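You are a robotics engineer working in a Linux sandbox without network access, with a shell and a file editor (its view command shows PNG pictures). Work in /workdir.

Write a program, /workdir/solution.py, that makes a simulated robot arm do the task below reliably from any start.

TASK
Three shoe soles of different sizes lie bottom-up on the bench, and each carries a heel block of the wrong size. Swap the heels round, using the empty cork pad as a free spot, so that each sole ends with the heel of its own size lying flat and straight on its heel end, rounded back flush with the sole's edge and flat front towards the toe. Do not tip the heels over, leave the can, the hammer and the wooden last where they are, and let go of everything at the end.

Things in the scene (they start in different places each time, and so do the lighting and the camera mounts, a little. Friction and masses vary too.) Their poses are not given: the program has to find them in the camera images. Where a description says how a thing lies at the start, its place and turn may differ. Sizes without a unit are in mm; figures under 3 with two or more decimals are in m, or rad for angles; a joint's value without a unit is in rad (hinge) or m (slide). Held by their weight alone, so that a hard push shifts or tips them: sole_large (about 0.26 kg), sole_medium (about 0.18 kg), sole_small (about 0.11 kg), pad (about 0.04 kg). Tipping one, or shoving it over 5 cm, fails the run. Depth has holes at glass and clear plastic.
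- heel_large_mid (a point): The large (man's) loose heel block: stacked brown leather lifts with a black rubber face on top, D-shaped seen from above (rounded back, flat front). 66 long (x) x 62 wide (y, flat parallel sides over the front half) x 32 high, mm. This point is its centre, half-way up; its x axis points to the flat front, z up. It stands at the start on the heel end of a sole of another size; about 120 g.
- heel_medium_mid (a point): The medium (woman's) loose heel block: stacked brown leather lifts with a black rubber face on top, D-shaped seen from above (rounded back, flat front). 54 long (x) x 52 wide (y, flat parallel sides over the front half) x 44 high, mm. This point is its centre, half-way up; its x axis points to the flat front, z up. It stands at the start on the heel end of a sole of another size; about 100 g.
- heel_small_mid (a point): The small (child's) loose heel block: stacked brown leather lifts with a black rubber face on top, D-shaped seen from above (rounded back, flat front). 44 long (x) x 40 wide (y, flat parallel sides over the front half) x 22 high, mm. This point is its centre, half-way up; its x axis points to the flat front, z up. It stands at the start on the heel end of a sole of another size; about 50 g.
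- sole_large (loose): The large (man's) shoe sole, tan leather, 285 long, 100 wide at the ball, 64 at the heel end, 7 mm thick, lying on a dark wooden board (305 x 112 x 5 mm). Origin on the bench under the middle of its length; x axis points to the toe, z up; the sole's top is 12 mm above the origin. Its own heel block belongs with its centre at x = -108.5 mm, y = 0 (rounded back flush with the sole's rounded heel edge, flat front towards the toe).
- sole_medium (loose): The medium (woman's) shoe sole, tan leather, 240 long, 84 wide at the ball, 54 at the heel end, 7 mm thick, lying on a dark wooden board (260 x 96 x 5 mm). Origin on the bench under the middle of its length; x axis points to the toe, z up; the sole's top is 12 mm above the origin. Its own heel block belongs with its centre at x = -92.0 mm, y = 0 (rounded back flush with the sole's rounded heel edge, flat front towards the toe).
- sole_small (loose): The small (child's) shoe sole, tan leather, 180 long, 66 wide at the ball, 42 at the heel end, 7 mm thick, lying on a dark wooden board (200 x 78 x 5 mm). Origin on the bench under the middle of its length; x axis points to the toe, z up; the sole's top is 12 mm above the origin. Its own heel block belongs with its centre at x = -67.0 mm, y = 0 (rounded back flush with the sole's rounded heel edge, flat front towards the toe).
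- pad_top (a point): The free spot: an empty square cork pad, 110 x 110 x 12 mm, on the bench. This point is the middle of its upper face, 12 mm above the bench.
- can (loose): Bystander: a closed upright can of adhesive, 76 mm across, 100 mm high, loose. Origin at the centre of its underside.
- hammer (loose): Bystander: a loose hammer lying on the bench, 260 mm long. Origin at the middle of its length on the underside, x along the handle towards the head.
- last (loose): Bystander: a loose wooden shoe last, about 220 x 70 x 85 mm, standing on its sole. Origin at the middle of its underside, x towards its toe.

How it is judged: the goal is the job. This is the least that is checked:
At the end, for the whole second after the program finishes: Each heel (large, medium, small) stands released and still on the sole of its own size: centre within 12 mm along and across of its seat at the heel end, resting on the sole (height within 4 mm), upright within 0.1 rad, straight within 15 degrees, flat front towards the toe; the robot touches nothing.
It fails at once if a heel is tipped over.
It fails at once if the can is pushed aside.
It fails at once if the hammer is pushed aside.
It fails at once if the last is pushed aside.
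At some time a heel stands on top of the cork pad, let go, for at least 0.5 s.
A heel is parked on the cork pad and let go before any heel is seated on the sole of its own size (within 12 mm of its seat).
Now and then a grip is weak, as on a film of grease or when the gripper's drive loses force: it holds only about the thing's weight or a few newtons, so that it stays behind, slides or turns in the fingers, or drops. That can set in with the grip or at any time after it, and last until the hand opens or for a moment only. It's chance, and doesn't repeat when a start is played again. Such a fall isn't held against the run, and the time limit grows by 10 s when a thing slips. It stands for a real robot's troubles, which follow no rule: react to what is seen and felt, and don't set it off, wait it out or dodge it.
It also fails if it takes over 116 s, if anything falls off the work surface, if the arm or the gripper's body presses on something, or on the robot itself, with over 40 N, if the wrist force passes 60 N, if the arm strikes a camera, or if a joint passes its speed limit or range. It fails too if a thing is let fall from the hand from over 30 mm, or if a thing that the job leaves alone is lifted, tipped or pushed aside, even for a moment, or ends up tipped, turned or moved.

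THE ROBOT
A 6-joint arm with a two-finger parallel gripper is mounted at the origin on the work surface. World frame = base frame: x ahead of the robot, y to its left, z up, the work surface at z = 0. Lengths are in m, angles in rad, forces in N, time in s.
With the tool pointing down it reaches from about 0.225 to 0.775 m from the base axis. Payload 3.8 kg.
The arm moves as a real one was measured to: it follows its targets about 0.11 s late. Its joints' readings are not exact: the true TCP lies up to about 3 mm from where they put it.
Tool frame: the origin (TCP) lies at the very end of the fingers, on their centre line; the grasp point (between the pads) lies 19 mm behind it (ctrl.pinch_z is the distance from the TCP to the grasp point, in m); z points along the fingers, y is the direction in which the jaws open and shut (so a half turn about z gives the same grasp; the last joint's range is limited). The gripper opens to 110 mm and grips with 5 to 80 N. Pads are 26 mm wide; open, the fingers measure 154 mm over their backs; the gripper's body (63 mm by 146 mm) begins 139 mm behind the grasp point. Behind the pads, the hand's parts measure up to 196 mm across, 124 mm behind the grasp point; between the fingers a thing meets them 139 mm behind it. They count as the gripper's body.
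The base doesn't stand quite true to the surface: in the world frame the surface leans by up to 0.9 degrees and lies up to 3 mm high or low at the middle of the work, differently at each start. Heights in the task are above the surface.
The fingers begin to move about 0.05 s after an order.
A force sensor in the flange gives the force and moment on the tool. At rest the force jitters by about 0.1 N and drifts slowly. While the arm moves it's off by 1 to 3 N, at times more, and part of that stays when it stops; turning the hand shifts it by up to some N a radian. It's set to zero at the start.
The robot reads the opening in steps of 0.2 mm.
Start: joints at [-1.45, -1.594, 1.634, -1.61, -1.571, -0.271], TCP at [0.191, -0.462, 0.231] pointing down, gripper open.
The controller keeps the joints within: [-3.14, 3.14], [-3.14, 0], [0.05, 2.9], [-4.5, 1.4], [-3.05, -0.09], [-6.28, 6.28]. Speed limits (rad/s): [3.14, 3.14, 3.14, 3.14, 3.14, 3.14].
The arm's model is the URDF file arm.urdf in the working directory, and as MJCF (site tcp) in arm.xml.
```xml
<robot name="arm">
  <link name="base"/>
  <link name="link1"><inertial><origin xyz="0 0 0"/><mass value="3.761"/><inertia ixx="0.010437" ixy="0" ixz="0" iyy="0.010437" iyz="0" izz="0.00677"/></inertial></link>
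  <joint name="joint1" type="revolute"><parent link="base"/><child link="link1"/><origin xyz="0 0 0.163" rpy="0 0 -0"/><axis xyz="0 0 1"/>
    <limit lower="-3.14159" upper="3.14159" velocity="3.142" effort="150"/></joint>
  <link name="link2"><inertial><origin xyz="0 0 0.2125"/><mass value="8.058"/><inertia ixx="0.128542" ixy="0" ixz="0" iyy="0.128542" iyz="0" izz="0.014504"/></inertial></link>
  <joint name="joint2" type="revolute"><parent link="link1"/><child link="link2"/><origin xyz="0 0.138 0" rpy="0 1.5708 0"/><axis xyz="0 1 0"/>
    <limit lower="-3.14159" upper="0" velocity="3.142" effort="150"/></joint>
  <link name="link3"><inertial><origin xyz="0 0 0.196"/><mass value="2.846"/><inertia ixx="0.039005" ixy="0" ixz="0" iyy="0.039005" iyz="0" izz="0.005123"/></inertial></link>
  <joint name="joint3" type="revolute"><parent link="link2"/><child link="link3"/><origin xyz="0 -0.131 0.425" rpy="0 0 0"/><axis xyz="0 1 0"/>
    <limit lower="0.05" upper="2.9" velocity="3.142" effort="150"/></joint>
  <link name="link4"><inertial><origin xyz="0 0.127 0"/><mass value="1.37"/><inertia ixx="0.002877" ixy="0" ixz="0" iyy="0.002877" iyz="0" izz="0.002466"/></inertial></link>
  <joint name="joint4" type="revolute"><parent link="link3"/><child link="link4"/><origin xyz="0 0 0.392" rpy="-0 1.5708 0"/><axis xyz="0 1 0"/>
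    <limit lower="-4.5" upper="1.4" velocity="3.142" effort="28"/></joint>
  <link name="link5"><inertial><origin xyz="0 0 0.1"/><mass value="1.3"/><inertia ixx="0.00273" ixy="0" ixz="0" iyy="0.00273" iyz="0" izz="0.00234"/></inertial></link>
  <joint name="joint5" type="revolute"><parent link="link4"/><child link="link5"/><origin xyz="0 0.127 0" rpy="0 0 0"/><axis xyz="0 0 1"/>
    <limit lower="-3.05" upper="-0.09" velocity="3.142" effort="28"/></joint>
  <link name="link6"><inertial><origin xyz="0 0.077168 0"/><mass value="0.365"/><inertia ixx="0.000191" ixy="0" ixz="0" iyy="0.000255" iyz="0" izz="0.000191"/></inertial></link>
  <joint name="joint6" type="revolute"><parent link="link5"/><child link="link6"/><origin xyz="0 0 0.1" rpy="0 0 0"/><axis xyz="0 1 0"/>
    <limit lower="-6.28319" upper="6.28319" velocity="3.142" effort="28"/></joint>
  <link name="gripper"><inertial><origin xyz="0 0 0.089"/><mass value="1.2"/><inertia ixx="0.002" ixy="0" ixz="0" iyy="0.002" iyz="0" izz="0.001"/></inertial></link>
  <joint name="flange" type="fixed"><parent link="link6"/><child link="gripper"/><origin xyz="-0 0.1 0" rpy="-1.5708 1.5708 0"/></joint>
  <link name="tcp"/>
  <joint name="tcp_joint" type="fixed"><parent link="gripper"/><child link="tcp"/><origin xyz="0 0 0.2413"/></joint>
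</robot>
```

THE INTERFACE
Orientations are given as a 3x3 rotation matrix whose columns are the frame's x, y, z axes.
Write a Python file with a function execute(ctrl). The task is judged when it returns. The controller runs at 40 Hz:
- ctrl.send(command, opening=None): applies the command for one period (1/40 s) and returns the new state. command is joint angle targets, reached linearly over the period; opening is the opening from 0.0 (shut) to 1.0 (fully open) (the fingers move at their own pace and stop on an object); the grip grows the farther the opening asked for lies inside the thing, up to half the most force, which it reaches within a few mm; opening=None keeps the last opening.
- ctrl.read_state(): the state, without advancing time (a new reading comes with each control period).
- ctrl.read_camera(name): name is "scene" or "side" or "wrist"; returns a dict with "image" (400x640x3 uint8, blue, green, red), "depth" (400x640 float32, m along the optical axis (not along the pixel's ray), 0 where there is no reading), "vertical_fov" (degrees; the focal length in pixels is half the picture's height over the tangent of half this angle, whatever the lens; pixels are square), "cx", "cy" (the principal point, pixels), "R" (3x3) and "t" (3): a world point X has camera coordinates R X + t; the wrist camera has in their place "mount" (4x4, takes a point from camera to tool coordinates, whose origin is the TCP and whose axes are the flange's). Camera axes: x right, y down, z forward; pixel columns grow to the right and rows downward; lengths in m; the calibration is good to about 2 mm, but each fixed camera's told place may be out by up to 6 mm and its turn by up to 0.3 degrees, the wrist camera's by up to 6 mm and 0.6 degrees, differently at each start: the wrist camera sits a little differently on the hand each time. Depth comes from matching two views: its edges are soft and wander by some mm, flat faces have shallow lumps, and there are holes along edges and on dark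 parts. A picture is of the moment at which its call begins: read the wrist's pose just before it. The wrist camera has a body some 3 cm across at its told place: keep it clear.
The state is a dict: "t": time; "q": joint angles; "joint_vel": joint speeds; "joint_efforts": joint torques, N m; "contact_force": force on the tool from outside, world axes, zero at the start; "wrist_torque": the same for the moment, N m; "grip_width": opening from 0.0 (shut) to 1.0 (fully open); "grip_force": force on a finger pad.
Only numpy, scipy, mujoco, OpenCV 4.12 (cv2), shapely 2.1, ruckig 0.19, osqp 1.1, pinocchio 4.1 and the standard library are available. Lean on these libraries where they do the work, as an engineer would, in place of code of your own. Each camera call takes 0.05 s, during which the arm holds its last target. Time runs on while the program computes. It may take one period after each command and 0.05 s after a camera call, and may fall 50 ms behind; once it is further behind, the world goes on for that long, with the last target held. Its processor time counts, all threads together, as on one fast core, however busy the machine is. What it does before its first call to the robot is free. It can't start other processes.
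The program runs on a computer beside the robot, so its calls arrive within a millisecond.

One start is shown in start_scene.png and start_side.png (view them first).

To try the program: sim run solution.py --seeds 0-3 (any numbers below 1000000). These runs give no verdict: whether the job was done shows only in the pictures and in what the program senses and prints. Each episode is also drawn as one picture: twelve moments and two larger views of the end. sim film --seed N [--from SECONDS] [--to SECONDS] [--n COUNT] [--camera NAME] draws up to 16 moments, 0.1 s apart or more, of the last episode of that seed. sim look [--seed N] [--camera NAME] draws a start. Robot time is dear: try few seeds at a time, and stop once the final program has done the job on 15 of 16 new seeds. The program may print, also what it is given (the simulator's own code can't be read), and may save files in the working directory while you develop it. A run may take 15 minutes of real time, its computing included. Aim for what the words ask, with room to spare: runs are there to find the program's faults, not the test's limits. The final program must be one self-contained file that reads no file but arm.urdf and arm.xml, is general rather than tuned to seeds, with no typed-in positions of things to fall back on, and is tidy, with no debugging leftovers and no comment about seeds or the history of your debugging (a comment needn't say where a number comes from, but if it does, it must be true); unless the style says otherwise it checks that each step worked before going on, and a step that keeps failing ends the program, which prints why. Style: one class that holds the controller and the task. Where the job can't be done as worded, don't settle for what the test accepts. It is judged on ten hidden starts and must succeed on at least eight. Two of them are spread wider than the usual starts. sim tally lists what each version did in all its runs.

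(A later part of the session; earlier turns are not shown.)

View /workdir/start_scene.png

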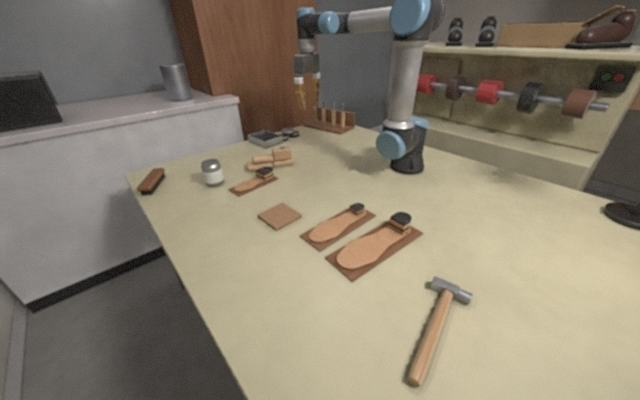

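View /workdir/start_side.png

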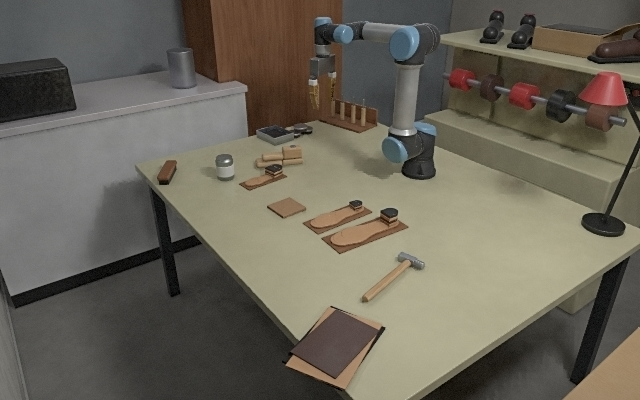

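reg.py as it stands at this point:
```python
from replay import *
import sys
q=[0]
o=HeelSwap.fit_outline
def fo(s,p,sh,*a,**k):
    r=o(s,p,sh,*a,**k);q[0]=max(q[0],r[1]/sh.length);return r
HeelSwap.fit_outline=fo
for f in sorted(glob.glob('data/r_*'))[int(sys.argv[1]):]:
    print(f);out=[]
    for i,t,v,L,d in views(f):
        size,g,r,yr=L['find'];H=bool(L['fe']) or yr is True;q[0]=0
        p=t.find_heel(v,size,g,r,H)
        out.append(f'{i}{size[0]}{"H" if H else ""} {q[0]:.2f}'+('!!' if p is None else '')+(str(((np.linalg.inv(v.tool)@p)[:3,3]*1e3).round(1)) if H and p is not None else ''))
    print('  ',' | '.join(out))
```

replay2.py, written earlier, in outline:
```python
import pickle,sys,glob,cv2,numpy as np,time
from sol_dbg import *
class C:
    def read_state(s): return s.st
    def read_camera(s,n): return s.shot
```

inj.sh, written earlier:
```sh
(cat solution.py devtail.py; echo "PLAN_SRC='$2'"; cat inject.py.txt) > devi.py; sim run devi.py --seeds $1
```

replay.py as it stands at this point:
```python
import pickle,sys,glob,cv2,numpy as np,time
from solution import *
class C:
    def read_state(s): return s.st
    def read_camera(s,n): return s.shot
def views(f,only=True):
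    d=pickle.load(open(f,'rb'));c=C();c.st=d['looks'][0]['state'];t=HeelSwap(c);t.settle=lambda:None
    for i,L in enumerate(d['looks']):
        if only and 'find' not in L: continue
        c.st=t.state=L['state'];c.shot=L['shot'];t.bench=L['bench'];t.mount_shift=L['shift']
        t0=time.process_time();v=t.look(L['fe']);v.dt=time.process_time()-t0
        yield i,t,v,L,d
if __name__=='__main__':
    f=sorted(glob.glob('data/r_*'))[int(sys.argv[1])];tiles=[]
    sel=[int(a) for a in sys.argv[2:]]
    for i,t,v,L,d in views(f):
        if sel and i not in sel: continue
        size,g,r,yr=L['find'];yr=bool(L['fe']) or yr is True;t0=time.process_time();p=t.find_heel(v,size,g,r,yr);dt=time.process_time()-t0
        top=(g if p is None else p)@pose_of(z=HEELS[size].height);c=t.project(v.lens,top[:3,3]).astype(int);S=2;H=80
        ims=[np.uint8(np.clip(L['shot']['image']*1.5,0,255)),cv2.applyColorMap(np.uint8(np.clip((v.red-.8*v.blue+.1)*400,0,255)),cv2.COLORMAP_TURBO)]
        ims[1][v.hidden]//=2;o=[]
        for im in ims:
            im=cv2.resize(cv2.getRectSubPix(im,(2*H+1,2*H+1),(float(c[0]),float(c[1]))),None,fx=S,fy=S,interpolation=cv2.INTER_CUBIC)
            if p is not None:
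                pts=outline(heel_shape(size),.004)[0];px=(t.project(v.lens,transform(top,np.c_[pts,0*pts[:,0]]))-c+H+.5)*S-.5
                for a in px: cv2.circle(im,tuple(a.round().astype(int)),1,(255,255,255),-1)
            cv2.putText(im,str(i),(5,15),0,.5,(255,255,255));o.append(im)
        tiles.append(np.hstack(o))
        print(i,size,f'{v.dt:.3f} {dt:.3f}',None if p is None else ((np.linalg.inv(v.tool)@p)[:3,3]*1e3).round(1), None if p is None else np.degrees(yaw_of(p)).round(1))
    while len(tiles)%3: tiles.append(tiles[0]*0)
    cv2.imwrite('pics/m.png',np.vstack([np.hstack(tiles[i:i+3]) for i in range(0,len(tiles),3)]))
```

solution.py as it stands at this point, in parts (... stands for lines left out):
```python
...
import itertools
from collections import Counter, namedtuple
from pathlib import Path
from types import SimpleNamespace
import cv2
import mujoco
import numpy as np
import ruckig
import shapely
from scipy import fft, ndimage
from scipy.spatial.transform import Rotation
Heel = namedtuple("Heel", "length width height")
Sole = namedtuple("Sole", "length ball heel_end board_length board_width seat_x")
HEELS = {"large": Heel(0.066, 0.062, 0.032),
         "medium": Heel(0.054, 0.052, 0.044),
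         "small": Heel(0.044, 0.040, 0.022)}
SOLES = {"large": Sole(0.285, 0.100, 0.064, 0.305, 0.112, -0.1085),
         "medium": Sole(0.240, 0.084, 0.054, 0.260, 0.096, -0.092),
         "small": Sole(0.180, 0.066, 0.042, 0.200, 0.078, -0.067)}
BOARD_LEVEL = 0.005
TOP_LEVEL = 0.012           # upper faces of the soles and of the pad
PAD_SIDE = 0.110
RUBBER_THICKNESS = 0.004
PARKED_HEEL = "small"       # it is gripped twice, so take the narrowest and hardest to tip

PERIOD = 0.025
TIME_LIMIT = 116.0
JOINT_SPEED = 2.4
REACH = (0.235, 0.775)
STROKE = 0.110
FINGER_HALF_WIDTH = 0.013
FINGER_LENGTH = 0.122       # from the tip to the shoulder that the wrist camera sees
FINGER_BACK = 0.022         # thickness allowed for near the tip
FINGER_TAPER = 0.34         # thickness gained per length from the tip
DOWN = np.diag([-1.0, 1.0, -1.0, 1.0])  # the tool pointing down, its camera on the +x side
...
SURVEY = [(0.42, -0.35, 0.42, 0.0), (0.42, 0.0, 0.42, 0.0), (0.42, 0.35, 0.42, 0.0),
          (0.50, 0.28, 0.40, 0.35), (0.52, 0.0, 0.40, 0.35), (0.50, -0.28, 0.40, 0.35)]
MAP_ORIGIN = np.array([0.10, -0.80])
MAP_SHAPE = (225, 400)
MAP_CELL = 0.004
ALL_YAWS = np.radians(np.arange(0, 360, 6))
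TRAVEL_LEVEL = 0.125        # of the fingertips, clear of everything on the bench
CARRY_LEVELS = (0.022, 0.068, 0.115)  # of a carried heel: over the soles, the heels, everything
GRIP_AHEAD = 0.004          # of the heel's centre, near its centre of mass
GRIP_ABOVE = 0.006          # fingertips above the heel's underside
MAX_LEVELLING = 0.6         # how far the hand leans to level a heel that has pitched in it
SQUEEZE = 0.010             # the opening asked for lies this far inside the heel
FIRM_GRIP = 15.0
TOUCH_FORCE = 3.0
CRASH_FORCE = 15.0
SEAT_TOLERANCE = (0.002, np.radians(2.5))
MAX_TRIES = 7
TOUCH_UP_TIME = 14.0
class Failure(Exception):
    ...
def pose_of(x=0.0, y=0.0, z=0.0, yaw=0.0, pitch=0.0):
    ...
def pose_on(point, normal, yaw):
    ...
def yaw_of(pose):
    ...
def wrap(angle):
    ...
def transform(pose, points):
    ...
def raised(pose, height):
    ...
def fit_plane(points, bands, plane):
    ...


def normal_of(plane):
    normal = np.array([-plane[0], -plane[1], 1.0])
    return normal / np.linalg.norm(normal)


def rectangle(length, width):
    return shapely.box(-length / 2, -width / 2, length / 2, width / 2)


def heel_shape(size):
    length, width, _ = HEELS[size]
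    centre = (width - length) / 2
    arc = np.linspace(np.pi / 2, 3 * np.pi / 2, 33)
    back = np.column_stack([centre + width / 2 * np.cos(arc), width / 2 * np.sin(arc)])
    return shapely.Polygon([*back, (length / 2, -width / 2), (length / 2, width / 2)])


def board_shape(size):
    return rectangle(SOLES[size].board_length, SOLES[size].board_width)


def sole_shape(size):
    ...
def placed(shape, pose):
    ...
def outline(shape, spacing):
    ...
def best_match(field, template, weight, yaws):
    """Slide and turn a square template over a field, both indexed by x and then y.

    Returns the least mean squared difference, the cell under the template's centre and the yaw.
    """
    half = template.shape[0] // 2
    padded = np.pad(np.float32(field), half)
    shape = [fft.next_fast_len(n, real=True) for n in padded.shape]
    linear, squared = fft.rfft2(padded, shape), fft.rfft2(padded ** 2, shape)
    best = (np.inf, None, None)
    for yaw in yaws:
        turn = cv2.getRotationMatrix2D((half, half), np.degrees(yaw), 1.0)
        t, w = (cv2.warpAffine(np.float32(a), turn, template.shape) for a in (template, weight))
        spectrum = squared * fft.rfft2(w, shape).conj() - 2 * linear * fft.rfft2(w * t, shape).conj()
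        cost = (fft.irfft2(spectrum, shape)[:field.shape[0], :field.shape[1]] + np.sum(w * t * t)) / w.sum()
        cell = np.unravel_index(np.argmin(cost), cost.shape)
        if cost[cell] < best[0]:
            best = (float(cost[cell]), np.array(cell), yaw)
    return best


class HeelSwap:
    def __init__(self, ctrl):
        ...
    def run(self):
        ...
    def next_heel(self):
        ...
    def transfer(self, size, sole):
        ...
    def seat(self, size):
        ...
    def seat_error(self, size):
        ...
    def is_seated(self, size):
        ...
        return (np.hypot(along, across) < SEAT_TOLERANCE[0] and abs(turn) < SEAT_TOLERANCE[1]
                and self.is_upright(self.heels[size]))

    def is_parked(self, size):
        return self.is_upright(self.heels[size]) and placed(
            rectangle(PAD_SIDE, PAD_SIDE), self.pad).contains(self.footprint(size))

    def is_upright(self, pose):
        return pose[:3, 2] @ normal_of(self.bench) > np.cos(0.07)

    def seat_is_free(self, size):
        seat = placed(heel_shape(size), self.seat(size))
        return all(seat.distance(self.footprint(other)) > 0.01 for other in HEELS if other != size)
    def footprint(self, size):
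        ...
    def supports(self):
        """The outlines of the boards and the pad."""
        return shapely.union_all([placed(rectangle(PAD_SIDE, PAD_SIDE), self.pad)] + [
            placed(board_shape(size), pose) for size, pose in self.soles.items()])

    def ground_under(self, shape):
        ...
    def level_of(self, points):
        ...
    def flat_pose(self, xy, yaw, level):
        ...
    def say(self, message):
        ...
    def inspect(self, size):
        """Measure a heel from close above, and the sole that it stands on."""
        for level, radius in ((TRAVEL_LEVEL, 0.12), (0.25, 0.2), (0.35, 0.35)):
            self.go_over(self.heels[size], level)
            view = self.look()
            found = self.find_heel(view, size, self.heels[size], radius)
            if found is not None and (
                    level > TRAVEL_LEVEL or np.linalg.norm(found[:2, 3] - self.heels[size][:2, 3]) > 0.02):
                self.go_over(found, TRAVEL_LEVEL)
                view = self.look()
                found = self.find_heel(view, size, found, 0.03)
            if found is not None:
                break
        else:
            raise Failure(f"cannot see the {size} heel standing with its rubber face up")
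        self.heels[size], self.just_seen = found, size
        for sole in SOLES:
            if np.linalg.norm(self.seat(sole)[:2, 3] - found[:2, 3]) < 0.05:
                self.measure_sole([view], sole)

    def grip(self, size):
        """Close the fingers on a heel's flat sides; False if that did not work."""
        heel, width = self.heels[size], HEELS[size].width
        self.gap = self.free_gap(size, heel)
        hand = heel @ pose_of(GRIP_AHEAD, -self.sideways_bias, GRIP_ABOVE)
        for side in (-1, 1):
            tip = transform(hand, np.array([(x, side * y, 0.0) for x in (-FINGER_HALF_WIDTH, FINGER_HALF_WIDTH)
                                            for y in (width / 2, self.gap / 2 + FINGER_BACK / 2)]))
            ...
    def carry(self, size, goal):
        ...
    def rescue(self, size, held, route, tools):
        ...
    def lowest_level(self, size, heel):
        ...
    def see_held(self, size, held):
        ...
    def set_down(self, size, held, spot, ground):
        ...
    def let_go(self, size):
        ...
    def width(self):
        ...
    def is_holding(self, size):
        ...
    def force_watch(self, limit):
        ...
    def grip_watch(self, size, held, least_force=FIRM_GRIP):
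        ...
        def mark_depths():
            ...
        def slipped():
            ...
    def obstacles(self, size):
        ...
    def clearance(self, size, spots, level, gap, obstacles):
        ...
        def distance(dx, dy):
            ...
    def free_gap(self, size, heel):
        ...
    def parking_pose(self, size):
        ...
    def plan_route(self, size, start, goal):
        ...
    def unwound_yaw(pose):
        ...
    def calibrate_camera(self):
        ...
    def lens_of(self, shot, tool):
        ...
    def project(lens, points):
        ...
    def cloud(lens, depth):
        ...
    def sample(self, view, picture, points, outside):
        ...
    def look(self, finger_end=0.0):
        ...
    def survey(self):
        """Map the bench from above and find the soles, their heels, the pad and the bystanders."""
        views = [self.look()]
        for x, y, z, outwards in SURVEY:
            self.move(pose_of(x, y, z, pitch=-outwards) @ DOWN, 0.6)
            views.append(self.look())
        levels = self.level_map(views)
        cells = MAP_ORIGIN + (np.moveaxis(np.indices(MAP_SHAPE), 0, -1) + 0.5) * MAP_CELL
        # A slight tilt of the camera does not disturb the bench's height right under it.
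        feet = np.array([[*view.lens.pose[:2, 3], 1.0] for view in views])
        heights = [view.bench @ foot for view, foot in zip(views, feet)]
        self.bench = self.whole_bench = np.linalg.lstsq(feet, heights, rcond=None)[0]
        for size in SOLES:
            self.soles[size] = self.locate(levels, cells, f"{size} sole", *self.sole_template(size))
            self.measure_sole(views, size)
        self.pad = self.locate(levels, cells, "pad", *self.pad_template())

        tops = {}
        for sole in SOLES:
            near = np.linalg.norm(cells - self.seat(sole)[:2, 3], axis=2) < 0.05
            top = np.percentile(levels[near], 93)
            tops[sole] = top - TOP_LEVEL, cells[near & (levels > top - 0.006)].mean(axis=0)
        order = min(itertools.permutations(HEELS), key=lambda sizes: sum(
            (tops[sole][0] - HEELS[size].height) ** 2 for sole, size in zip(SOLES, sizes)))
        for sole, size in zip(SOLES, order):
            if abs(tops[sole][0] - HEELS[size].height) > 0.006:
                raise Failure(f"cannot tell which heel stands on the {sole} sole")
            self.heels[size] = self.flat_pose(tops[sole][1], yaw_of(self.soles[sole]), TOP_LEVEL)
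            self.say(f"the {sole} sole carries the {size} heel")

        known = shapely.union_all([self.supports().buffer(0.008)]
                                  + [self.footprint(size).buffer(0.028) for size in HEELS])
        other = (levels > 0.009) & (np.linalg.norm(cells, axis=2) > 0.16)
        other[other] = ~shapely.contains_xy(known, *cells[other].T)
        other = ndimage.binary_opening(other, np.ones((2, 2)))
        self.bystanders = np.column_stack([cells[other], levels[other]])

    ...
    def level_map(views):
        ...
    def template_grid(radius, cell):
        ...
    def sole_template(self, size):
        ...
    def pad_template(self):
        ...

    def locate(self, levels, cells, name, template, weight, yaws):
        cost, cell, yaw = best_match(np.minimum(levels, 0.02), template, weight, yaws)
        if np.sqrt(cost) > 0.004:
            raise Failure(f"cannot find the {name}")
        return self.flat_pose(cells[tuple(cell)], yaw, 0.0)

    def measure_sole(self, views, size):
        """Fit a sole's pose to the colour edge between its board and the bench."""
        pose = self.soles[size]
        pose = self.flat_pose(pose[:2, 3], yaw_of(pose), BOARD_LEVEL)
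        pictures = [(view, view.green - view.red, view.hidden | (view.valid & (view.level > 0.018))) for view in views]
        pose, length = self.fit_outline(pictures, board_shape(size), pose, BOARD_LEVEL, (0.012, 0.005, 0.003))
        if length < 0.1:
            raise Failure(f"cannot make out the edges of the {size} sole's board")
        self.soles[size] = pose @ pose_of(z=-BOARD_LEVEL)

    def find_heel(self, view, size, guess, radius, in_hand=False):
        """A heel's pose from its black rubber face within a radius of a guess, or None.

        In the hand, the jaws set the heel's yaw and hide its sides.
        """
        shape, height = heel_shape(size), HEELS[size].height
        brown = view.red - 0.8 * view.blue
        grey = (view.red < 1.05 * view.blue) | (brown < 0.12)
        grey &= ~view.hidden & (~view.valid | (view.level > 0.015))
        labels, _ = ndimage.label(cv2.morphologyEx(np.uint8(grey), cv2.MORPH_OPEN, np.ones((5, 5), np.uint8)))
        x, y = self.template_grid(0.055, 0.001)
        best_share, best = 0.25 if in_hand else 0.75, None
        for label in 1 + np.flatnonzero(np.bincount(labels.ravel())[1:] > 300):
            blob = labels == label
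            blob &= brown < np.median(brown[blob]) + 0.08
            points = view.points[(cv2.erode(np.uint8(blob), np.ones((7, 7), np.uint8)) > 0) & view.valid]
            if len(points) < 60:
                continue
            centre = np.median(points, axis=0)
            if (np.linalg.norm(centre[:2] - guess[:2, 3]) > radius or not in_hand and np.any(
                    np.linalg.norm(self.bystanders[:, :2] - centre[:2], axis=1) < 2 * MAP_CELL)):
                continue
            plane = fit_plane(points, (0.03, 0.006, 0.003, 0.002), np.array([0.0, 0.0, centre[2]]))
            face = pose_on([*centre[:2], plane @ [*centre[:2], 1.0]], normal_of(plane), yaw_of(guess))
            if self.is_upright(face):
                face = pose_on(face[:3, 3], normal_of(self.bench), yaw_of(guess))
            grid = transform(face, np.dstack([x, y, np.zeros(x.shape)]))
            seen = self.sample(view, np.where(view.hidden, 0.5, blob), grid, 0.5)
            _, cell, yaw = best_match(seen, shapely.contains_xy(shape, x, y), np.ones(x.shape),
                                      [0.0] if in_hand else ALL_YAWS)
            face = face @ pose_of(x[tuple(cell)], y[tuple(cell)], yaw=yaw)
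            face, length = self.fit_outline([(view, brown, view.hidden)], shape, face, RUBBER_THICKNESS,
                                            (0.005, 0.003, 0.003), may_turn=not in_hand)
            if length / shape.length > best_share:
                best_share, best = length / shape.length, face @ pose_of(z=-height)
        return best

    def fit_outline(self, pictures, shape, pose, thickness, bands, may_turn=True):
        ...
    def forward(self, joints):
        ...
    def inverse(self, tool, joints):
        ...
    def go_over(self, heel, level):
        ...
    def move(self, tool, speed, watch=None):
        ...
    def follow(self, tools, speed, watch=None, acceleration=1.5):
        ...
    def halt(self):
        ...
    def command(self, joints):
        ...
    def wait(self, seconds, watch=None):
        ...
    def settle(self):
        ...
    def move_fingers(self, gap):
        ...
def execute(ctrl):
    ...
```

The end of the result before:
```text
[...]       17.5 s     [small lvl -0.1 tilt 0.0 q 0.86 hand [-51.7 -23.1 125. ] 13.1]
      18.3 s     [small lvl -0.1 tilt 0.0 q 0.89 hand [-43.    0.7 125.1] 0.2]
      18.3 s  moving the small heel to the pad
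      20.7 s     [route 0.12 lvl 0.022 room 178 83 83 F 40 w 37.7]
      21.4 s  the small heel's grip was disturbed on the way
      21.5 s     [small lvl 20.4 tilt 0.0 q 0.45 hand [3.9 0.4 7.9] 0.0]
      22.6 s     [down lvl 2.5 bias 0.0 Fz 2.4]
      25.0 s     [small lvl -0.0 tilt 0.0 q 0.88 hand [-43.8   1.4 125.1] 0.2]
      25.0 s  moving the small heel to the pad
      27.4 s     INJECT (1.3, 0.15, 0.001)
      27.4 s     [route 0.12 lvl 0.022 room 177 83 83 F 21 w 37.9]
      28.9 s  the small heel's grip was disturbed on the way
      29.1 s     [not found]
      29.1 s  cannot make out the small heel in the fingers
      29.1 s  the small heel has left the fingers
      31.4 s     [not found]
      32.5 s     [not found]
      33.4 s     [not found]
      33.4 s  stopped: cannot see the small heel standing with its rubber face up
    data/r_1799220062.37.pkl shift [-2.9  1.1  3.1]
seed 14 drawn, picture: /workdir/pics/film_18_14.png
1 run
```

```bash
cd /workdir; sim film --seed 14 --from 28.4 --to 31.4 --n 16 --camera wrist; python - <<'E'
import pickle,numpy as np
np.set_printoptions(suppress=True)
l=pickle.load(open('data/r_1799220062.37.pkl','rb'))['log'];print(l[(l[:,0]>20.2)&(l[:,0]<21.6)][::2,:6].round(2));print(l[(l[:,0]>27)&(l[:,0]<29.2)][::2,:6].round(2))
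E
```

```text
picture: /workdir/pics/part_0_14.png
[[20.23  0.32  0.45 -0.05 55.55  0.  ]
 [20.27  0.19  0.54  0.06 52.22  0.  ]
 [20.32  0.39  0.52  0.01 49.1   0.  ]
 [20.38  0.35  0.46  0.11 45.77  0.  ]
 [20.42  0.29  0.4   0.05 42.44  0.  ]
 [20.48  0.41  0.33  0.01 39.11  6.85]
 [20.52  0.21  0.63 -0.03 37.66 40.  ]
 [20.58  0.37  0.43  0.26 37.66 40.  ]
 [20.62  0.37  0.59 -0.06 37.66 40.  ]
 [20.68  0.56  0.52 -0.01 37.66 40.  ]
 [20.78  0.36  0.7   0.11 37.66 40.  ]
 [20.82  0.62  0.47 -0.48 37.66 40.  ]
 [20.88  0.85  0.82 -0.98 37.66 40.  ]
 [20.92  0.57  0.17 -1.71 37.66 40.  ]
 [21.02  0.92  0.31  0.05 37.66 40.  ]
 [21.08  0.47  0.42 -1.18 37.66 40.  ]
 [21.12  0.62  0.52 -1.64 37.66 40.  ]
 [21.18  0.4   0.58 -1.32 37.66 40.  ]
 [21.28  0.86  0.66 -0.13 37.66 40.  ]
 [21.32  1.24  0.39 -1.53 37.66 40.  ]
 [21.38  0.67  0.4  -0.72 37.66 22.09]
 [21.42  1.04 -0.12 -0.96 39.11  6.15]
 [21.48  0.66  0.01 -1.24 39.32  5.03]
 [21.52  1.08 -0.4  -0.98 36.83 40.  ]]
[[27.02  1.21  0.53  0.12 44.11  0.  ]
 [27.08  1.05  0.71 -0.01 40.78  0.  ]
 [27.12  1.3   0.58  0.03 37.66 27.02]
 [27.18  1.32  0.63  0.06 37.03 40.  ]
 [27.22  1.39  0.5   0.07 37.03 40.  ]
 [27.28  1.35  0.51 -0.13 37.03 40.  ]
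 [27.32  1.29  0.68 -0.01 37.87 22.29]
 [27.42  1.29  0.58  0.   38.07 19.81]
 [27.48  1.66  0.54 -0.4  38.07 19.78]
 [27.52  1.4   1.   -1.49 38.07 19.77]
 [27.58  1.06  0.05 -2.04 38.07 19.77]
 [27.68  0.72  0.58  0.01 38.07 19.77]
 [27.72  0.05 -0.1  -1.71 38.07 19.77]
 [27.78  0.1   0.76 -1.05 38.07 19.77]
 [27.82 -0.26 -0.2  -1.23 38.07 19.77]
 [27.92  0.68 -0.    0.05 38.07 19.77]
 [27.98  0.65  0.42 -1.2  38.07 19.77]
 [28.02  1.29 -0.27 -1.14 38.07 19.77]
 [28.08  1.07 -0.13 -0.96 38.07 19.77]
 [28.18  0.41  0.41 -1.52 38.07 19.77]
 [28.22  0.78  0.54 -1.48 38.07 19.77]
 [28.28  0.78  0.12 -1.01 38.07 19.77]
 [28.32  0.43  0.22 -0.3  38.07 19.77]
 [28.42  0.47  0.63 -1.35 38.07 19.77]
 [28.48  1.2  -0.75 -1.37 38.07 19.77]
 [28.52  1.44 -0.34 -0.67 38.07 19.77]
 [28.58  1.42 -1.3  -1.14 38.07 19.77]
 [28.68  0.02  2.19 -0.94 38.07 19.77]
 [28.72  0.92 -1.38 -1.71 38.07 19.77]
 [28.78  1.07 -0.72 -0.88 39.95  0.  ]
 [28.82  0.61 -0.31 -1.06 40.57  0.  ]
 [28.88 -1.39  6.67 -0.39 37.87  0.  ]
 [28.92  0.92  1.5  -1.27 32.66  0.  ]
 [28.98  1.28  0.29 -1.12 31.    0.  ]
 [29.02  0.98  0.14 -0.65 30.38  0.  ]
 [29.12  1.05  0.15 -0.38 29.96  0.  ]
 [29.18  1.04 -0.12 -0.18 29.96  0.  ]]
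```

View /workdir/pics/part_0_14.png

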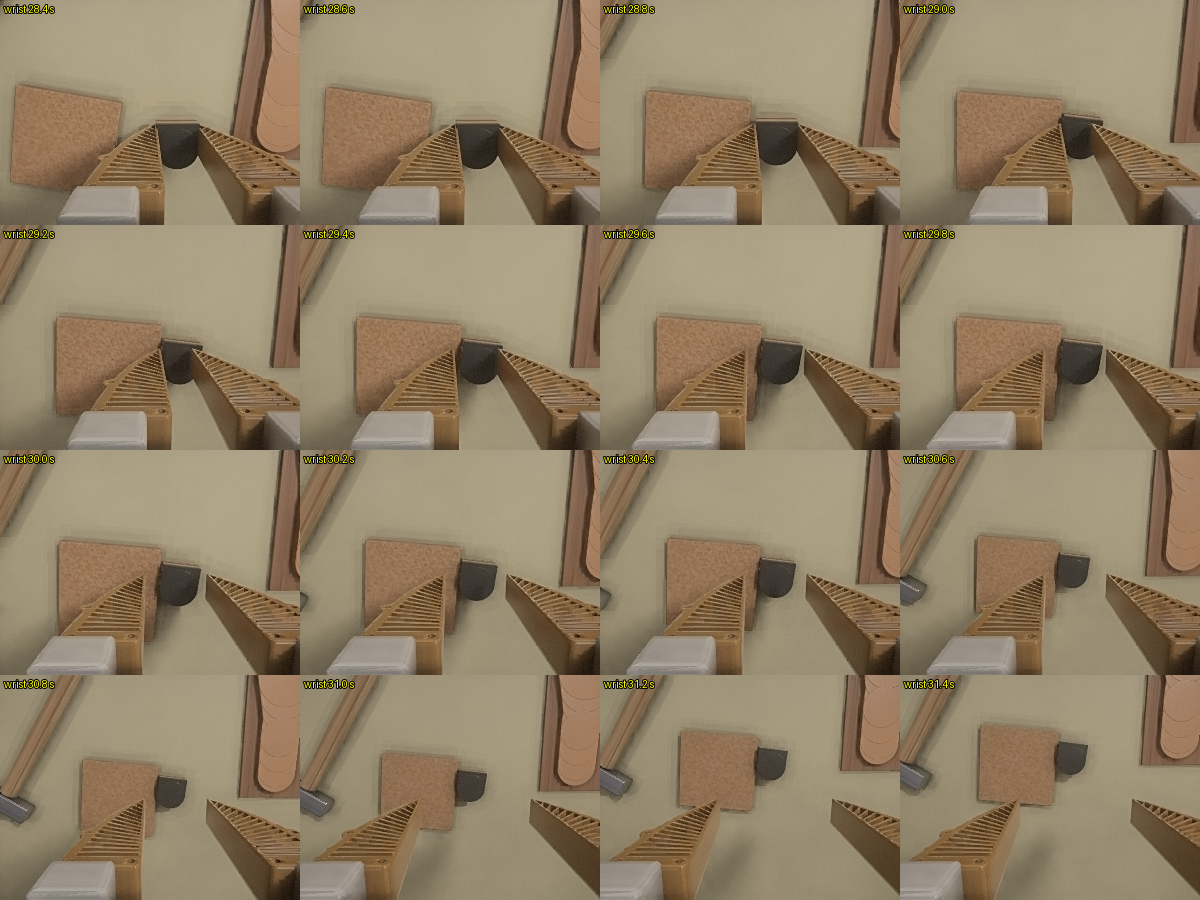

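```bash
cd /workdir; OMP_NUM_THREADS=1 python reg.py -1; sed 's/0.25 if in_hand else 0.75/0.1/' solution.py > sol_dbg.py; sed 's/from solution/from sol_dbg/' replay.py > replay2.py; python replay2.py -1 9 10 12 14 15 16;  python - <<'E'
from replay2 import *
for i,t,v,L,d in views(sorted(glob.glob('data/r_*'))[-1]):
    if i>=14:
        s,g,r,_=L['find'];p=t.find_heel(v,s,g,r);print(np.degrees(np.arccos(p[2,2])),t.level_of(p[:3,3]),t.lowest_level(s,p))
E
```

View /workdir/pics/m.png

```text
data/r_1799220062.37.pkl
   7s 0.93 | 8sH 0.34[ -5.6 -22.8  28.5] | 9s 0.86 | 10s 0.89 | 11sH 0.45[3.9 0.4 7.9] | 12s 0.88 | 13sH 0.21!! | 14s 0.69!! | 15s 0.57!! | 16s 0.56!!
9 small 0.037 0.134 [-51.7 -23.1 125. ] 8.1
10 small 0.059 0.153 [-43.    0.7 125.1] 8.2
12 small 0.044 0.197 [-43.8   1.4 125.1] 8.4
14 small 0.050 0.239 [-44.   -3.5 125.2] -3.2
15 small 0.046 0.124 [-43.2  -1.3 250. ] -5.6
16 small 0.031 0.229 [-42.   -0.6 350.1] -4.5
0.5759408799606083 -0.00011787457544503149 -0.00011787457544503235
0.5636017220998008 -0.00010237473393111783 -0.0001023747339311187
0.5633925085278623 -0.0002762078695612846 -0.00027620786956128636
```

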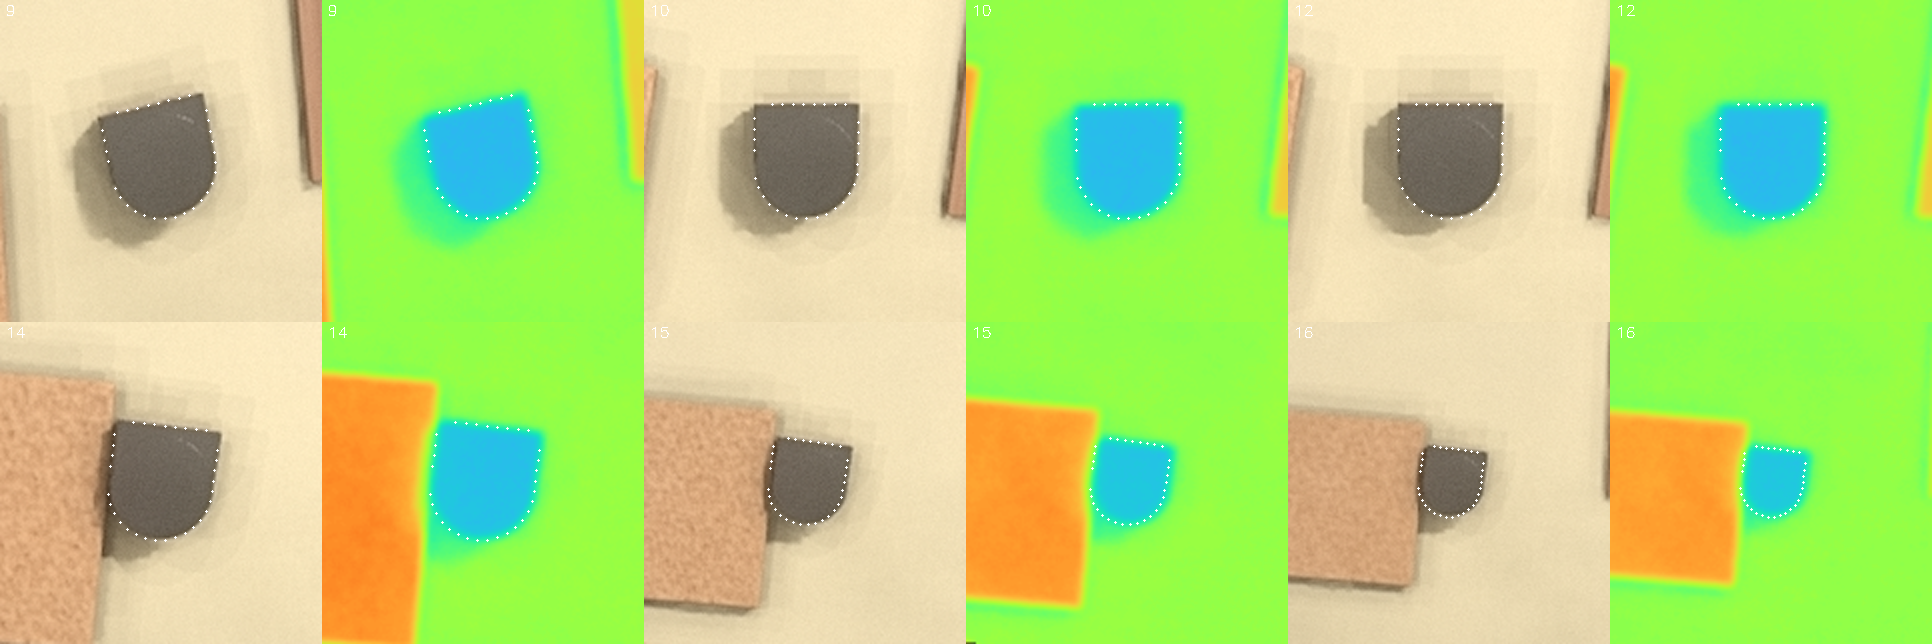

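```bash
cd /workdir; python - <<'E'
s=open('solution.py').read()
def rep(a,b):
    global s
    assert s.count(a)==1,(s.count(a),a); s=s.replace(a,b)
rep("best_share, best = 0.25 if in_hand else 0.75, None","""template = shapely.contains_xy(shape, x, y)
        grid = np.dstack([x, y, np.zeros(x.shape)])
        best_overlap, best = 0.78, None""")
i=s.index("            grid = transform(face, np.dstack");j=s.index("        return best\n",i)
s=s[:i]+'''            blob = np.where(view.hidden, 0.5, blob)
            _, cell, yaw = best_match(self.sample(view, blob, transform(face, grid), 0.5), template,
                                      np.ones(x.shape), [0.0] if in_hand else ALL_YAWS)
            face = face @ pose_of(x[tuple(cell)], y[tuple(cell)], yaw=yaw)
            face, length = self.fit_outline([(view, brown + KLUM * np.log(view.red), view.hidden)], shape, face,
                                            RUBBER_THICKNESS, (0.005, 0.003, 0.003), may_turn=not in_hand)
            seen = self.sample(view, blob, transform(face, grid), 0.5)
            overlap = np.sum(template & (seen > 0.5)) / np.sum((template | (seen > 0.5)) & (seen != 0.5))
            if overlap > best_overlap and length > (0.2 if in_hand else 0.6) * shape.length:
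                best_overlap, best = overlap, face @ pose_of(z=-height)
'''+s[j:]
open('solution.py','w').write(s)
s=s.replace("            if overlap > best_o","            LOG.append((overlap,length/shape.length,face))\n            if overlap > best_o")+"\nLOG=[];KLUM=0\n"
open('sol_dbg.py','w').write(s)
E
cat > reg2.py <<'E'
from replay2 import *
import sol_dbg as S, collections
R=collections.defaultdict(list)
for f in sorted(glob.glob('data/r_*')):
    for i,t,v,L,d in views(f):
        size,g,r,yr=L['find'];H=bool(L['fe']) or yr is True
        kind='hammer' if '683.56' in f and i>10 and i!=23 else 'hand' if H else 'bench' if '062.37' in f and i>7 else 'free'
        for k in (0,.1,.25):
            S.KLUM=k;S.LOG.clear();t.find_heel(v,size,g,r,H)
            if S.LOG:
                o,q,p=max(S.LOG,key=lambda a:a[0]);R[kind,k].append((o,q,(np.linalg.inv(v.tool)@p)[0,3]*1e3,np.degrees(yaw_of(p))))
np.set_printoptions(precision=2,suppress=True,linewidth=200)
for k in sorted(R):
    a=np.array(R[k]);b=np.array(R[k[0],0]);print(k,len(a),'iou',np.sort(a[:,0])[[0,1,2,-1]],'q',np.sort(a[:,1])[[0,1,2,-1]],'dx',np.percentile(a[:,2]-b[:,2],[0,50,100]),'dyaw',np.percentile(a[:,3]-b[:,3],[0,50,100]))
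E
OMP_NUM_THREADS=1 python reg2.py
```

```text
('bench', 0) 6 iou [0.81 0.87 0.94 0.95] q [0.56 0.57 0.69 0.89] dx [0. 0. 0.] dyaw [0. 0. 0.]
('bench', 0.1) 6 iou [0.86 0.91 0.94 0.96] q [0.72 0.74 0.76 0.93] dx [-0.4  -0.22  0.05] dyaw [-0.75  0.28  1.35]
('bench', 0.25) 6 iou [0.87 0.92 0.95 0.97] q [0.72 0.76 0.78 0.93] dx [-0.39 -0.22  0.  ] dyaw [-0.77  0.31  1.5 ]
('free', 0) 101 iou [0.82 0.82 0.87 0.98] q [0.85 0.9  0.92 0.95] dx [0. 0. 0.] dyaw [0. 0. 0.]
('free', 0.1) 101 iou [0.81 0.82 0.87 0.98] q [0.76 0.85 0.88 0.95] dx [-0.44 -0.01  0.61] dyaw [-1.03  0.07  1.26]
('free', 0.25) 101 iou [0.81 0.82 0.87 0.98] q [0.74 0.78 0.8  0.95] dx [-0.61 -0.05  0.76] dyaw [-1.36  0.07  0.94]
('hammer', 0) 14 iou [0.41 0.43 0.43 0.78] q [0.24 0.25 0.27 0.62] dx [0. 0. 0.] dyaw [0. 0. 0.]
('hammer', 0.1) 14 iou [0.41 0.42 0.42 0.8 ] q [0.24 0.25 0.25 0.61] dx [-1.55  0.32  2.26] dyaw [-7.74 -0.07 19.89]
('hammer', 0.25) 14 iou [0.4  0.42 0.42 0.79] q [0.23 0.24 0.25 0.62] dx [-2.29  0.42  2.5 ] dyaw [-10.63   0.59  22.78]
('hand', 0) 54 iou [0.76 0.81 0.94 1.  ] q [0.21 0.34 0.42 0.66] dx [0. 0. 0.] dyaw [0. 0. 0.]
('hand', 0.1) 54 iou [0.76 0.81 0.95 1.  ] q [0.21 0.31 0.42 0.65] dx [-0.59 -0.02  0.54] dyaw [-0.  0.  0.]
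('hand', 0.25) 54 iou [0.76 0.8  0.95 1.  ] q [0.23 0.34 0.41 0.65] dx [-0.9  -0.03  0.86] dyaw [-0.  0.  0.]
```

```bash
cd /workdir; python - <<'E'
from replay2 import *
import sol_dbg as S
S.KLUM=.1
for f in sorted(glob.glob('data/r_*')):
  for i,t,v,L,d in views(f):
    s,g,r,yr=L['find'];H=bool(L['fe']) or yr is True;S.LOG.clear();t.find_heel(v,s,g,r,H)
    if S.LOG:
        o,q,p=max(S.LOG,key=lambda a:a[0])
        if .55<o<.91: print(f[-10:],i,s,H,round(o,2),round(q,2),p[:3,3].round(3),v.tool[2,3].round(2))
E
python - <<'E'
s=open('solution.py').read()
def rep(a,b):
    global s
    assert s.count(a)==1,(s.count(a),a); s=s.replace(a,b)
def between(a,b,new):
    global s
    i=s.index(a);j=s.index(b,i); s=s[:i]+new+s[j:]
rep("KLUM","0.1");rep("= 0.78, None","= 0.75, None")
between("    def measure_sole(","    def find_heel",'''    def measure_slab(self, views, shape, pose, thickness):
        """Fit a board's or the pad's pose to its colour edge against the bench; None if unclear."""
        pictures = [(view, view.green - view.red, view.hidden | (view.valid & (view.level > 0.018)))
                    for view in views]
        top = self.flat_pose(pose[:2, 3], yaw_of(pose), thickness)
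        top, length = self.fit_outline(pictures, shape, top, thickness, (0.012, 0.005, 0.003))
        return top @ pose_of(z=-thickness) if length > 0.1 else None

''')
between("        for sole in SOLES:\n            if np.linalg.norm(self.seat","    def grip(",'''        for sole in SOLES:
            if np.linalg.norm(self.seat(sole)[:2, 3] - found[:2, 3]) < 0.07:
                pose = self.measure_slab([view], board_shape(sole), self.soles[sole], BOARD_LEVEL)
                if pose is None:
                    self.say(f"cannot make out the {sole} sole from here; keeping its last pose")
                else:
                    self.soles[sole] = pose
        if np.linalg.norm(self.pad[:2, 3] - found[:2, 3]) < PAD_SIDE:
            pose = self.measure_slab([view], PAD_SHAPE, self.pad, TOP_LEVEL)
            self.pad = self.pad if pose is None else pose

''')
between("        for size in SOLES:\n            self.soles[size] = self.locate","\n        tops = {}",'''        for size in SOLES:
            rough = self.locate(levels, cells, f"{size} sole", *self.sole_template(size))
            self.soles[size] = self.measure_slab(views, board_shape(size), rough, BOARD_LEVEL)
            if self.soles[size] is None:
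                raise Failure(f"cannot make out the edges of the {size} sole's board")
        self.pad = self.locate(levels, cells, "pad", *self.pad_template())
''')
s=s.replace("rectangle(PAD_SIDE, PAD_SIDE)","PAD_SHAPE")
rep("PAD_SIDE = 0.110\n","PAD_SIDE = 0.110\nPAD_SHAPE = shapely.box(-PAD_SIDE / 2, -PAD_SIDE / 2, PAD_SIDE / 2, PAD_SIDE / 2)\n")
between("def rectangle(","def heel_shape","")
rep("    return rectangle(SOLES[size].board_length, SOLES[size].board_width)","    x, y = SOLES[size].board_length / 2, SOLES[size].board_width / 2\n    return shapely.box(-x, -y, x, y)")
between("        return self.is_upright(self.heels[size]) and placed(","    def is_upright",'''        heel = self.heels[size]
        return (self.is_upright(heel) and abs(self.level_of(heel[:3, 3]) - TOP_LEVEL) < 0.003
                and placed(PAD_SHAPE, self.pad).contains(self.footprint(size)))

''')
open('solution.py','w').write(s)
E
sed -i 's/if o\*.11>w+.002 : s.inj=None/if o*.11>w+.002 or t>t0+dur: s.inj=None/' inject.py.txt
sh inj.sh 14 '{0:(1.4,.15,.001),2:(1.5,.15,.001),4:(1.6,1,-.0003),6:(1.5,.15,.001)}';sh inj.sh 15 '{1:(1.1,.15,.001),3:(1.1,.15,.001),5:(1.0,.15,.001)}'
```

```text
683.56.pkl 9 small False 0.87 0.92 [0.424 0.153 0.036] 0.25
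683.56.pkl 10 small False 0.81 0.88 [0.424 0.153 0.037] 0.4
683.56.pkl 17 small False 0.8 0.61 [0.427 0.154 0.037] 0.4
683.56.pkl 23 small False 0.82 0.93 [0.428 0.155 0.036] 0.4
699.57.pkl 9 small False 0.9 0.93 [0.47  0.387 0.035] 0.13
699.57.pkl 16 small False 0.89 0.93 [0.47  0.387 0.035] 0.13
062.37.pkl 8 small True 0.76 0.31 [0.537 0.274 0.02 ] 0.03
062.37.pkl 13 small True 0.81 0.21 [0.526 0.324 0.02 ] 0.03
062.37.pkl 16 small False 0.86 0.72 [0.527 0.318 0.02 ] 0.35
seed 14: ran (94.95 s, 1.07 s of it while the program computed)
  peaks (forces smoothed over 0.04 s; joint_speed as a share of its limit): {'wrist_N': 5.66, 'joint_speed': 0.44}
  printed:
       7.8 s  the large sole carries the medium heel
       7.8 s  the medium sole carries the small heel
       7.8 s  the small sole carries the large heel
       7.8 s  moving the small heel to the pad
      10.1 s     [small lvl 11.9 tilt 0.0 q 0.93 hand [-42.2   0.6 113.4] -7.4]
      12.4 s     INJECT (1.4, 0.15, 0.001)
      12.4 s     [route 0.23 lvl 0.022 room 247 83 83 F 40 w 37.7]
      14.1 s  the small heel's grip was disturbed on the way
      14.2 s     [small lvl -0.1 tilt 0.0 q 0.23 hand [ 4.   3.1 28.4] -0.0]
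      14.2 s  the small heel has left the fingers
      16.6 s     [small lvl -0.1 tilt 0.0 q 0.93 hand [-43.6   4.  125.2] 14.4]
      16.6 s  moving the small heel to the pad
      18.9 s     [route 0.12 lvl 0.022 room 177 83 83 F 40 w 37.7]
      21.3 s     [small lvl 20.4 tilt 0.0 q 0.44 hand [4.4 0.5 7.7] -0.0]
      22.3 s     [down lvl 13.9 bias 0.0 Fz 3.4]
      24.6 s     [small lvl 12.0 tilt 0.0 q 0.93 hand [-43.7   1.3 113. ] 0.3]
      24.6 s  moving the medium heel to its sole
      26.5 s     [medium lvl 11.8 tilt 0.0 q 0.94 hand [-4.060e+01 -1.000e-01  1.116e+02] -7.9]
      29.0 s     INJECT (1.5, 0.15, 0.001)
      29.0 s     [route 0.31 lvl 0.022 room 171 162 162 F 40 w 49.9]
      30.8 s  the medium heel's grip was disturbed on the way
      30.9 s     [medium lvl 11.4 tilt 0.0 q 0.61 hand [ 3.   0.4 16.9] 0.0]
      32.1 s     [down lvl -0.1 bias 0.9 Fz 2.2]
      34.6 s     [medium lvl -0.3 tilt 0.0 q 0.94 hand [-44.    1.5 125.4] -0.1]
      34.6 s  moving the large heel to its sole
      36.0 s     [large lvl 11.9 tilt 0.0 q 0.95 hand [-40.    0.2 111.6] 6.8]
      38.4 s     [route 0.27 lvl 0.022 room 25 25 35 F 40 w 59.5]
      41.4 s     [large lvl 22.1 tilt 0.0 q 0.64 hand [3.8 0.4 6. ] 0.0]
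      42.7 s     [down lvl 11.9 bias 0.9 Fz 1.2]
      45.1 s     [large lvl 11.9 tilt 0.0 q 0.37 hand [-43.8   1.7 113.2] 0.1]
      45.1 s  the large heel is -0.2 mm along, +0.4 mm across and +0.1 degrees from its seat
      45.1 s  moving the small heel to its sole
      47.0 s     [small lvl 11.9 tilt 0.0 q 0.93 hand [-44.    0.2 114.6] -0.2]
      49.4 s  the grip is weak, 2 N
      51.8 s     [small lvl 11.9 tilt 0.0 q 0.93 hand [-44.    1.3 113.2] -0.1]
      51.8 s  moving the small heel to its sole
      54.1 s  the grip is weak, 2 N
      56.5 s     [small lvl 12.0 tilt 0.0 q 0.93 hand [-43.6   1.2 113.1] 0.1]
      56.5 s  moving the small heel to its sole
      58.8 s     INJECT (1.6, 1, -0.0003)
      58.8 s     [route 0.75 lvl 0.022 room 81 37 37 F 40 w 37.0]
      61.5 s  the small heel's grip was disturbed on the way
      61.6 s     [small lvl 22.6 tilt 0.0 q 0.44 hand [4.  0.5 6.2] -0.0]
      63.1 s     [down lvl -0.0 bias 1.2 Fz 2.7]
      65.5 s     [small lvl -0.1 tilt 0.0 q 0.92 hand [-43.5   1.5 125.2] 0.1]
      65.5 s  moving the small heel to its sole
      67.8 s     [route 0.48 lvl 0.022 room 119 37 37 F 40 w 37.0]
      72.4 s     [small lvl 22.3 tilt 0.0 q 0.45 hand [3.9 0.4 6. ] 0.0]
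      73.6 s     [down lvl 11.8 bias 1.2 Fz 2.2]
      76.0 s     [small lvl 11.9 tilt 0.0 q 0.92 hand [-43.7   1.9 113.2] -0.2]
      76.0 s  the small heel is -0.2 mm along, +0.2 mm across and -0.2 degrees from its seat
      76.0 s  moving the medium heel to its sole
      77.4 s     [medium lvl -0.2 tilt 0.0 q 0.94 hand [-44.    0.4 126.5] 0.1]
      80.0 s     INJECT (1.5, 0.15, 0.001)
      80.0 s     [route 0.20 lvl 0.022 room 35 35 234 F 40 w 49.9]
      81.9 s  the medium heel's grip was disturbed on the way
      82.0 s     [medium lvl -0.2 tilt 0.0 q 0.63 hand [ 3.   0.5 28.6] 0.0]
      82.5 s     [down lvl -0.2 bias 1.4 Fz 0.5]
      85.0 s     [medium lvl -0.2 tilt 0.0 q 0.94 hand [-44.1   1.4 125.3] 0.4]
      85.0 s  moving the medium heel to its sole
      87.6 s     [route 0.12 lvl 0.022 room 117 117 234 F 40 w 49.9]
      89.9 s     [medium lvl 22.3 tilt 0.0 q 0.60 hand [3.  0.2 6. ] 0.0]
      91.1 s     [down lvl 11.7 bias 1.4 Fz 2.3]
      93.6 s     [medium lvl 11.8 tilt 0.0 q 0.92 hand [-43.9   1.4 113.3] -0.2]
      93.6 s  the medium heel is +0.2 mm along, -0.2 mm across and -0.1 degrees from its seat
      93.6 s  all three heels are seated
    data/r_1799220476.08.pkl shift [-2.9  1.1  3.1]
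seed 14 drawn, picture: /workdir/pics/film_19_14.png
1 run
seed 15: ran (89.33 s, 0.62 s of it while the program computed)
  peaks (forces smoothed over 0.04 s; joint_speed as a share of its limit): {'wrist_N': 7.01, 'joint_speed': 0.46}
  printed:
       7.8 s  the large sole carries the medium heel
       7.8 s  the medium sole carries the small heel
       7.8 s  the small sole carries the large heel
       7.8 s  moving the small heel to the pad
       9.4 s     [small lvl 11.8 tilt 0.0 q 0.92 hand [-44.1  -1.8 114.7] 5.6]
      11.7 s  the grip is weak, 2 N
      14.1 s     [small lvl 11.8 tilt 0.0 q 0.93 hand [-4.540e+01 -1.000e-01  1.132e+02] 0.2]
      14.1 s  moving the small heel to the pad
      16.3 s     [route 0.71 lvl 0.022 room 99 42 71 F 40 w 36.8]
      22.2 s     [small lvl 23.7 tilt 0.0 q 0.48 hand [2.7 0.4 5.9] -0.0]
      23.4 s     [down lvl 11.6 bias 0.0 Fz 3.4]
      25.8 s     [small lvl 11.9 tilt 0.0 q 0.93 hand [-4.550e+01 -1.000e-01  1.134e+02] 0.0]
      25.8 s  moving the medium heel to its sole
      27.4 s     [medium lvl 11.6 tilt 0.0 q 0.94 hand [-46.6   0.4 113.8] 5.1]
      29.9 s     INJECT (1.1, 0.15, 0.001)
      29.9 s     [route 0.22 lvl 0.022 room 231 90 90 F 40 w 49.9]
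      31.4 s  the medium heel's grip was disturbed on the way
      31.5 s     [medium lvl 11.0 tilt 0.0 q 0.61 hand [ 2.3  0.2 19. ] -0.0]
      32.3 s     [down lvl 10.9 bias 1.0 Fz 5.0]
      34.7 s     [medium lvl 6.2 tilt 14.6 q 0.94 hand [-45.1 -11.4 119. ] -3.6]
      34.7 s  moving the medium heel to its sole
      37.2 s  the grip is weak, 4 N
      39.8 s     [medium lvl 6.2 tilt 15.0 q 0.94 hand [-46.    1.9 118.8] -1.0]
      39.8 s  moving the medium heel to its sole
      42.3 s  the grip is weak, 12 N
      44.9 s     [medium lvl 6.3 tilt 14.9 q 0.94 hand [-46.1   1.8 118.8] -0.7]
      44.9 s  moving the medium heel to its sole
      47.4 s     [route 0.16 lvl 0.022 room 246 90 90 F 40 w 49.9]
      49.9 s     [medium lvl 23.5 tilt 0.0 q 0.55 hand [2.4 0.7 9. ] -0.0]
      51.2 s     [down lvl 11.2 bias 1.0 Fz 3.8]
      53.7 s     [medium lvl 11.6 tilt 0.0 q 0.94 hand [-45.6  -0.3 113.6] 1.2]
      53.7 s  the medium heel is -0.0 mm along, +0.0 mm across and +1.3 degrees from its seat
      53.7 s  moving the large heel to its sole
      55.4 s     [large lvl 11.7 tilt 0.0 q 0.95 hand [-44.5  -2.8 113.1] 7.4]
      57.8 s     INJECT (1.1, 0.15, 0.001)
      57.8 s     [route 0.34 lvl 0.022 room 69 61 132 F 40 w 59.5]
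      59.2 s  the large heel's grip was disturbed on the way
      59.4 s     [large lvl 6.7 tilt 11.9 q 0.55 hand [-1.9 -0.2 23.3] 0.2]
      60.2 s     [down lvl 11.4 bias 1.0 Fz 5.2]
      62.8 s     [large lvl 6.8 tilt 12.6 q 0.95 hand [-47.    0.3 118.3] -2.2]
      62.8 s  moving the large heel to its sole
      65.2 s     [route 0.29 lvl 0.022 room 63 63 132 F 40 w 59.5]
      68.4 s     [large lvl 23.3 tilt 0.0 q 0.65 hand [2.8 0.5 6.3] -0.0]
      69.7 s     [down lvl 12.0 bias 1.0 Fz 5.5]
      72.1 s     [large lvl 11.7 tilt 0.0 q 0.94 hand [-45.7  -0.3 113.5] 0.1]
      72.1 s  the large heel is -0.3 mm along, -0.3 mm across and +0.1 degrees from its seat
      72.1 s  moving the small heel to its sole
      73.6 s     [small lvl 11.8 tilt 0.0 q 0.93 hand [-45.8  -1.7 113.1] 0.2]
      75.8 s     INJECT (1.0, 0.15, 0.001)
      75.8 s     [route 0.18 lvl 0.022 room 138 138 221 F 40 w 36.8]
      77.2 s  the small heel's grip was disturbed on the way
      77.3 s     [small lvl 11.9 tilt 0.0 q 0.49 hand [ 3.2  0.5 17.8] -0.0]
      77.3 s  the small heel has left the fingers
      79.7 s     [small lvl 11.8 tilt 0.0 q 0.93 hand [-45.2   0.2 113.4] -0.6]
      79.7 s  moving the small heel to its sole
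      81.9 s     [route 0.15 lvl 0.022 room 173 173 221 F 40 w 36.8]
      84.2 s     [small lvl 23.8 tilt 0.0 q 0.46 hand [3.  0.4 6. ] -0.0]
      85.5 s     [down lvl 11.7 bias 1.1 Fz 2.7]
      87.9 s     [small lvl 11.8 tilt 0.0 q 0.93 hand [-4.540e+01 -1.000e-01  1.134e+02] 0.2]
      87.9 s  the small heel is -0.1 mm along, +0.8 mm across and +0.3 degrees from its seat
      87.9 s  all three heels are seated
    data/r_1799220712.92.pkl shift [ 0.2 -5.7  6.3]
seed 15 drawn, picture: /workdir/pics/film_20_15.png
1 run
```

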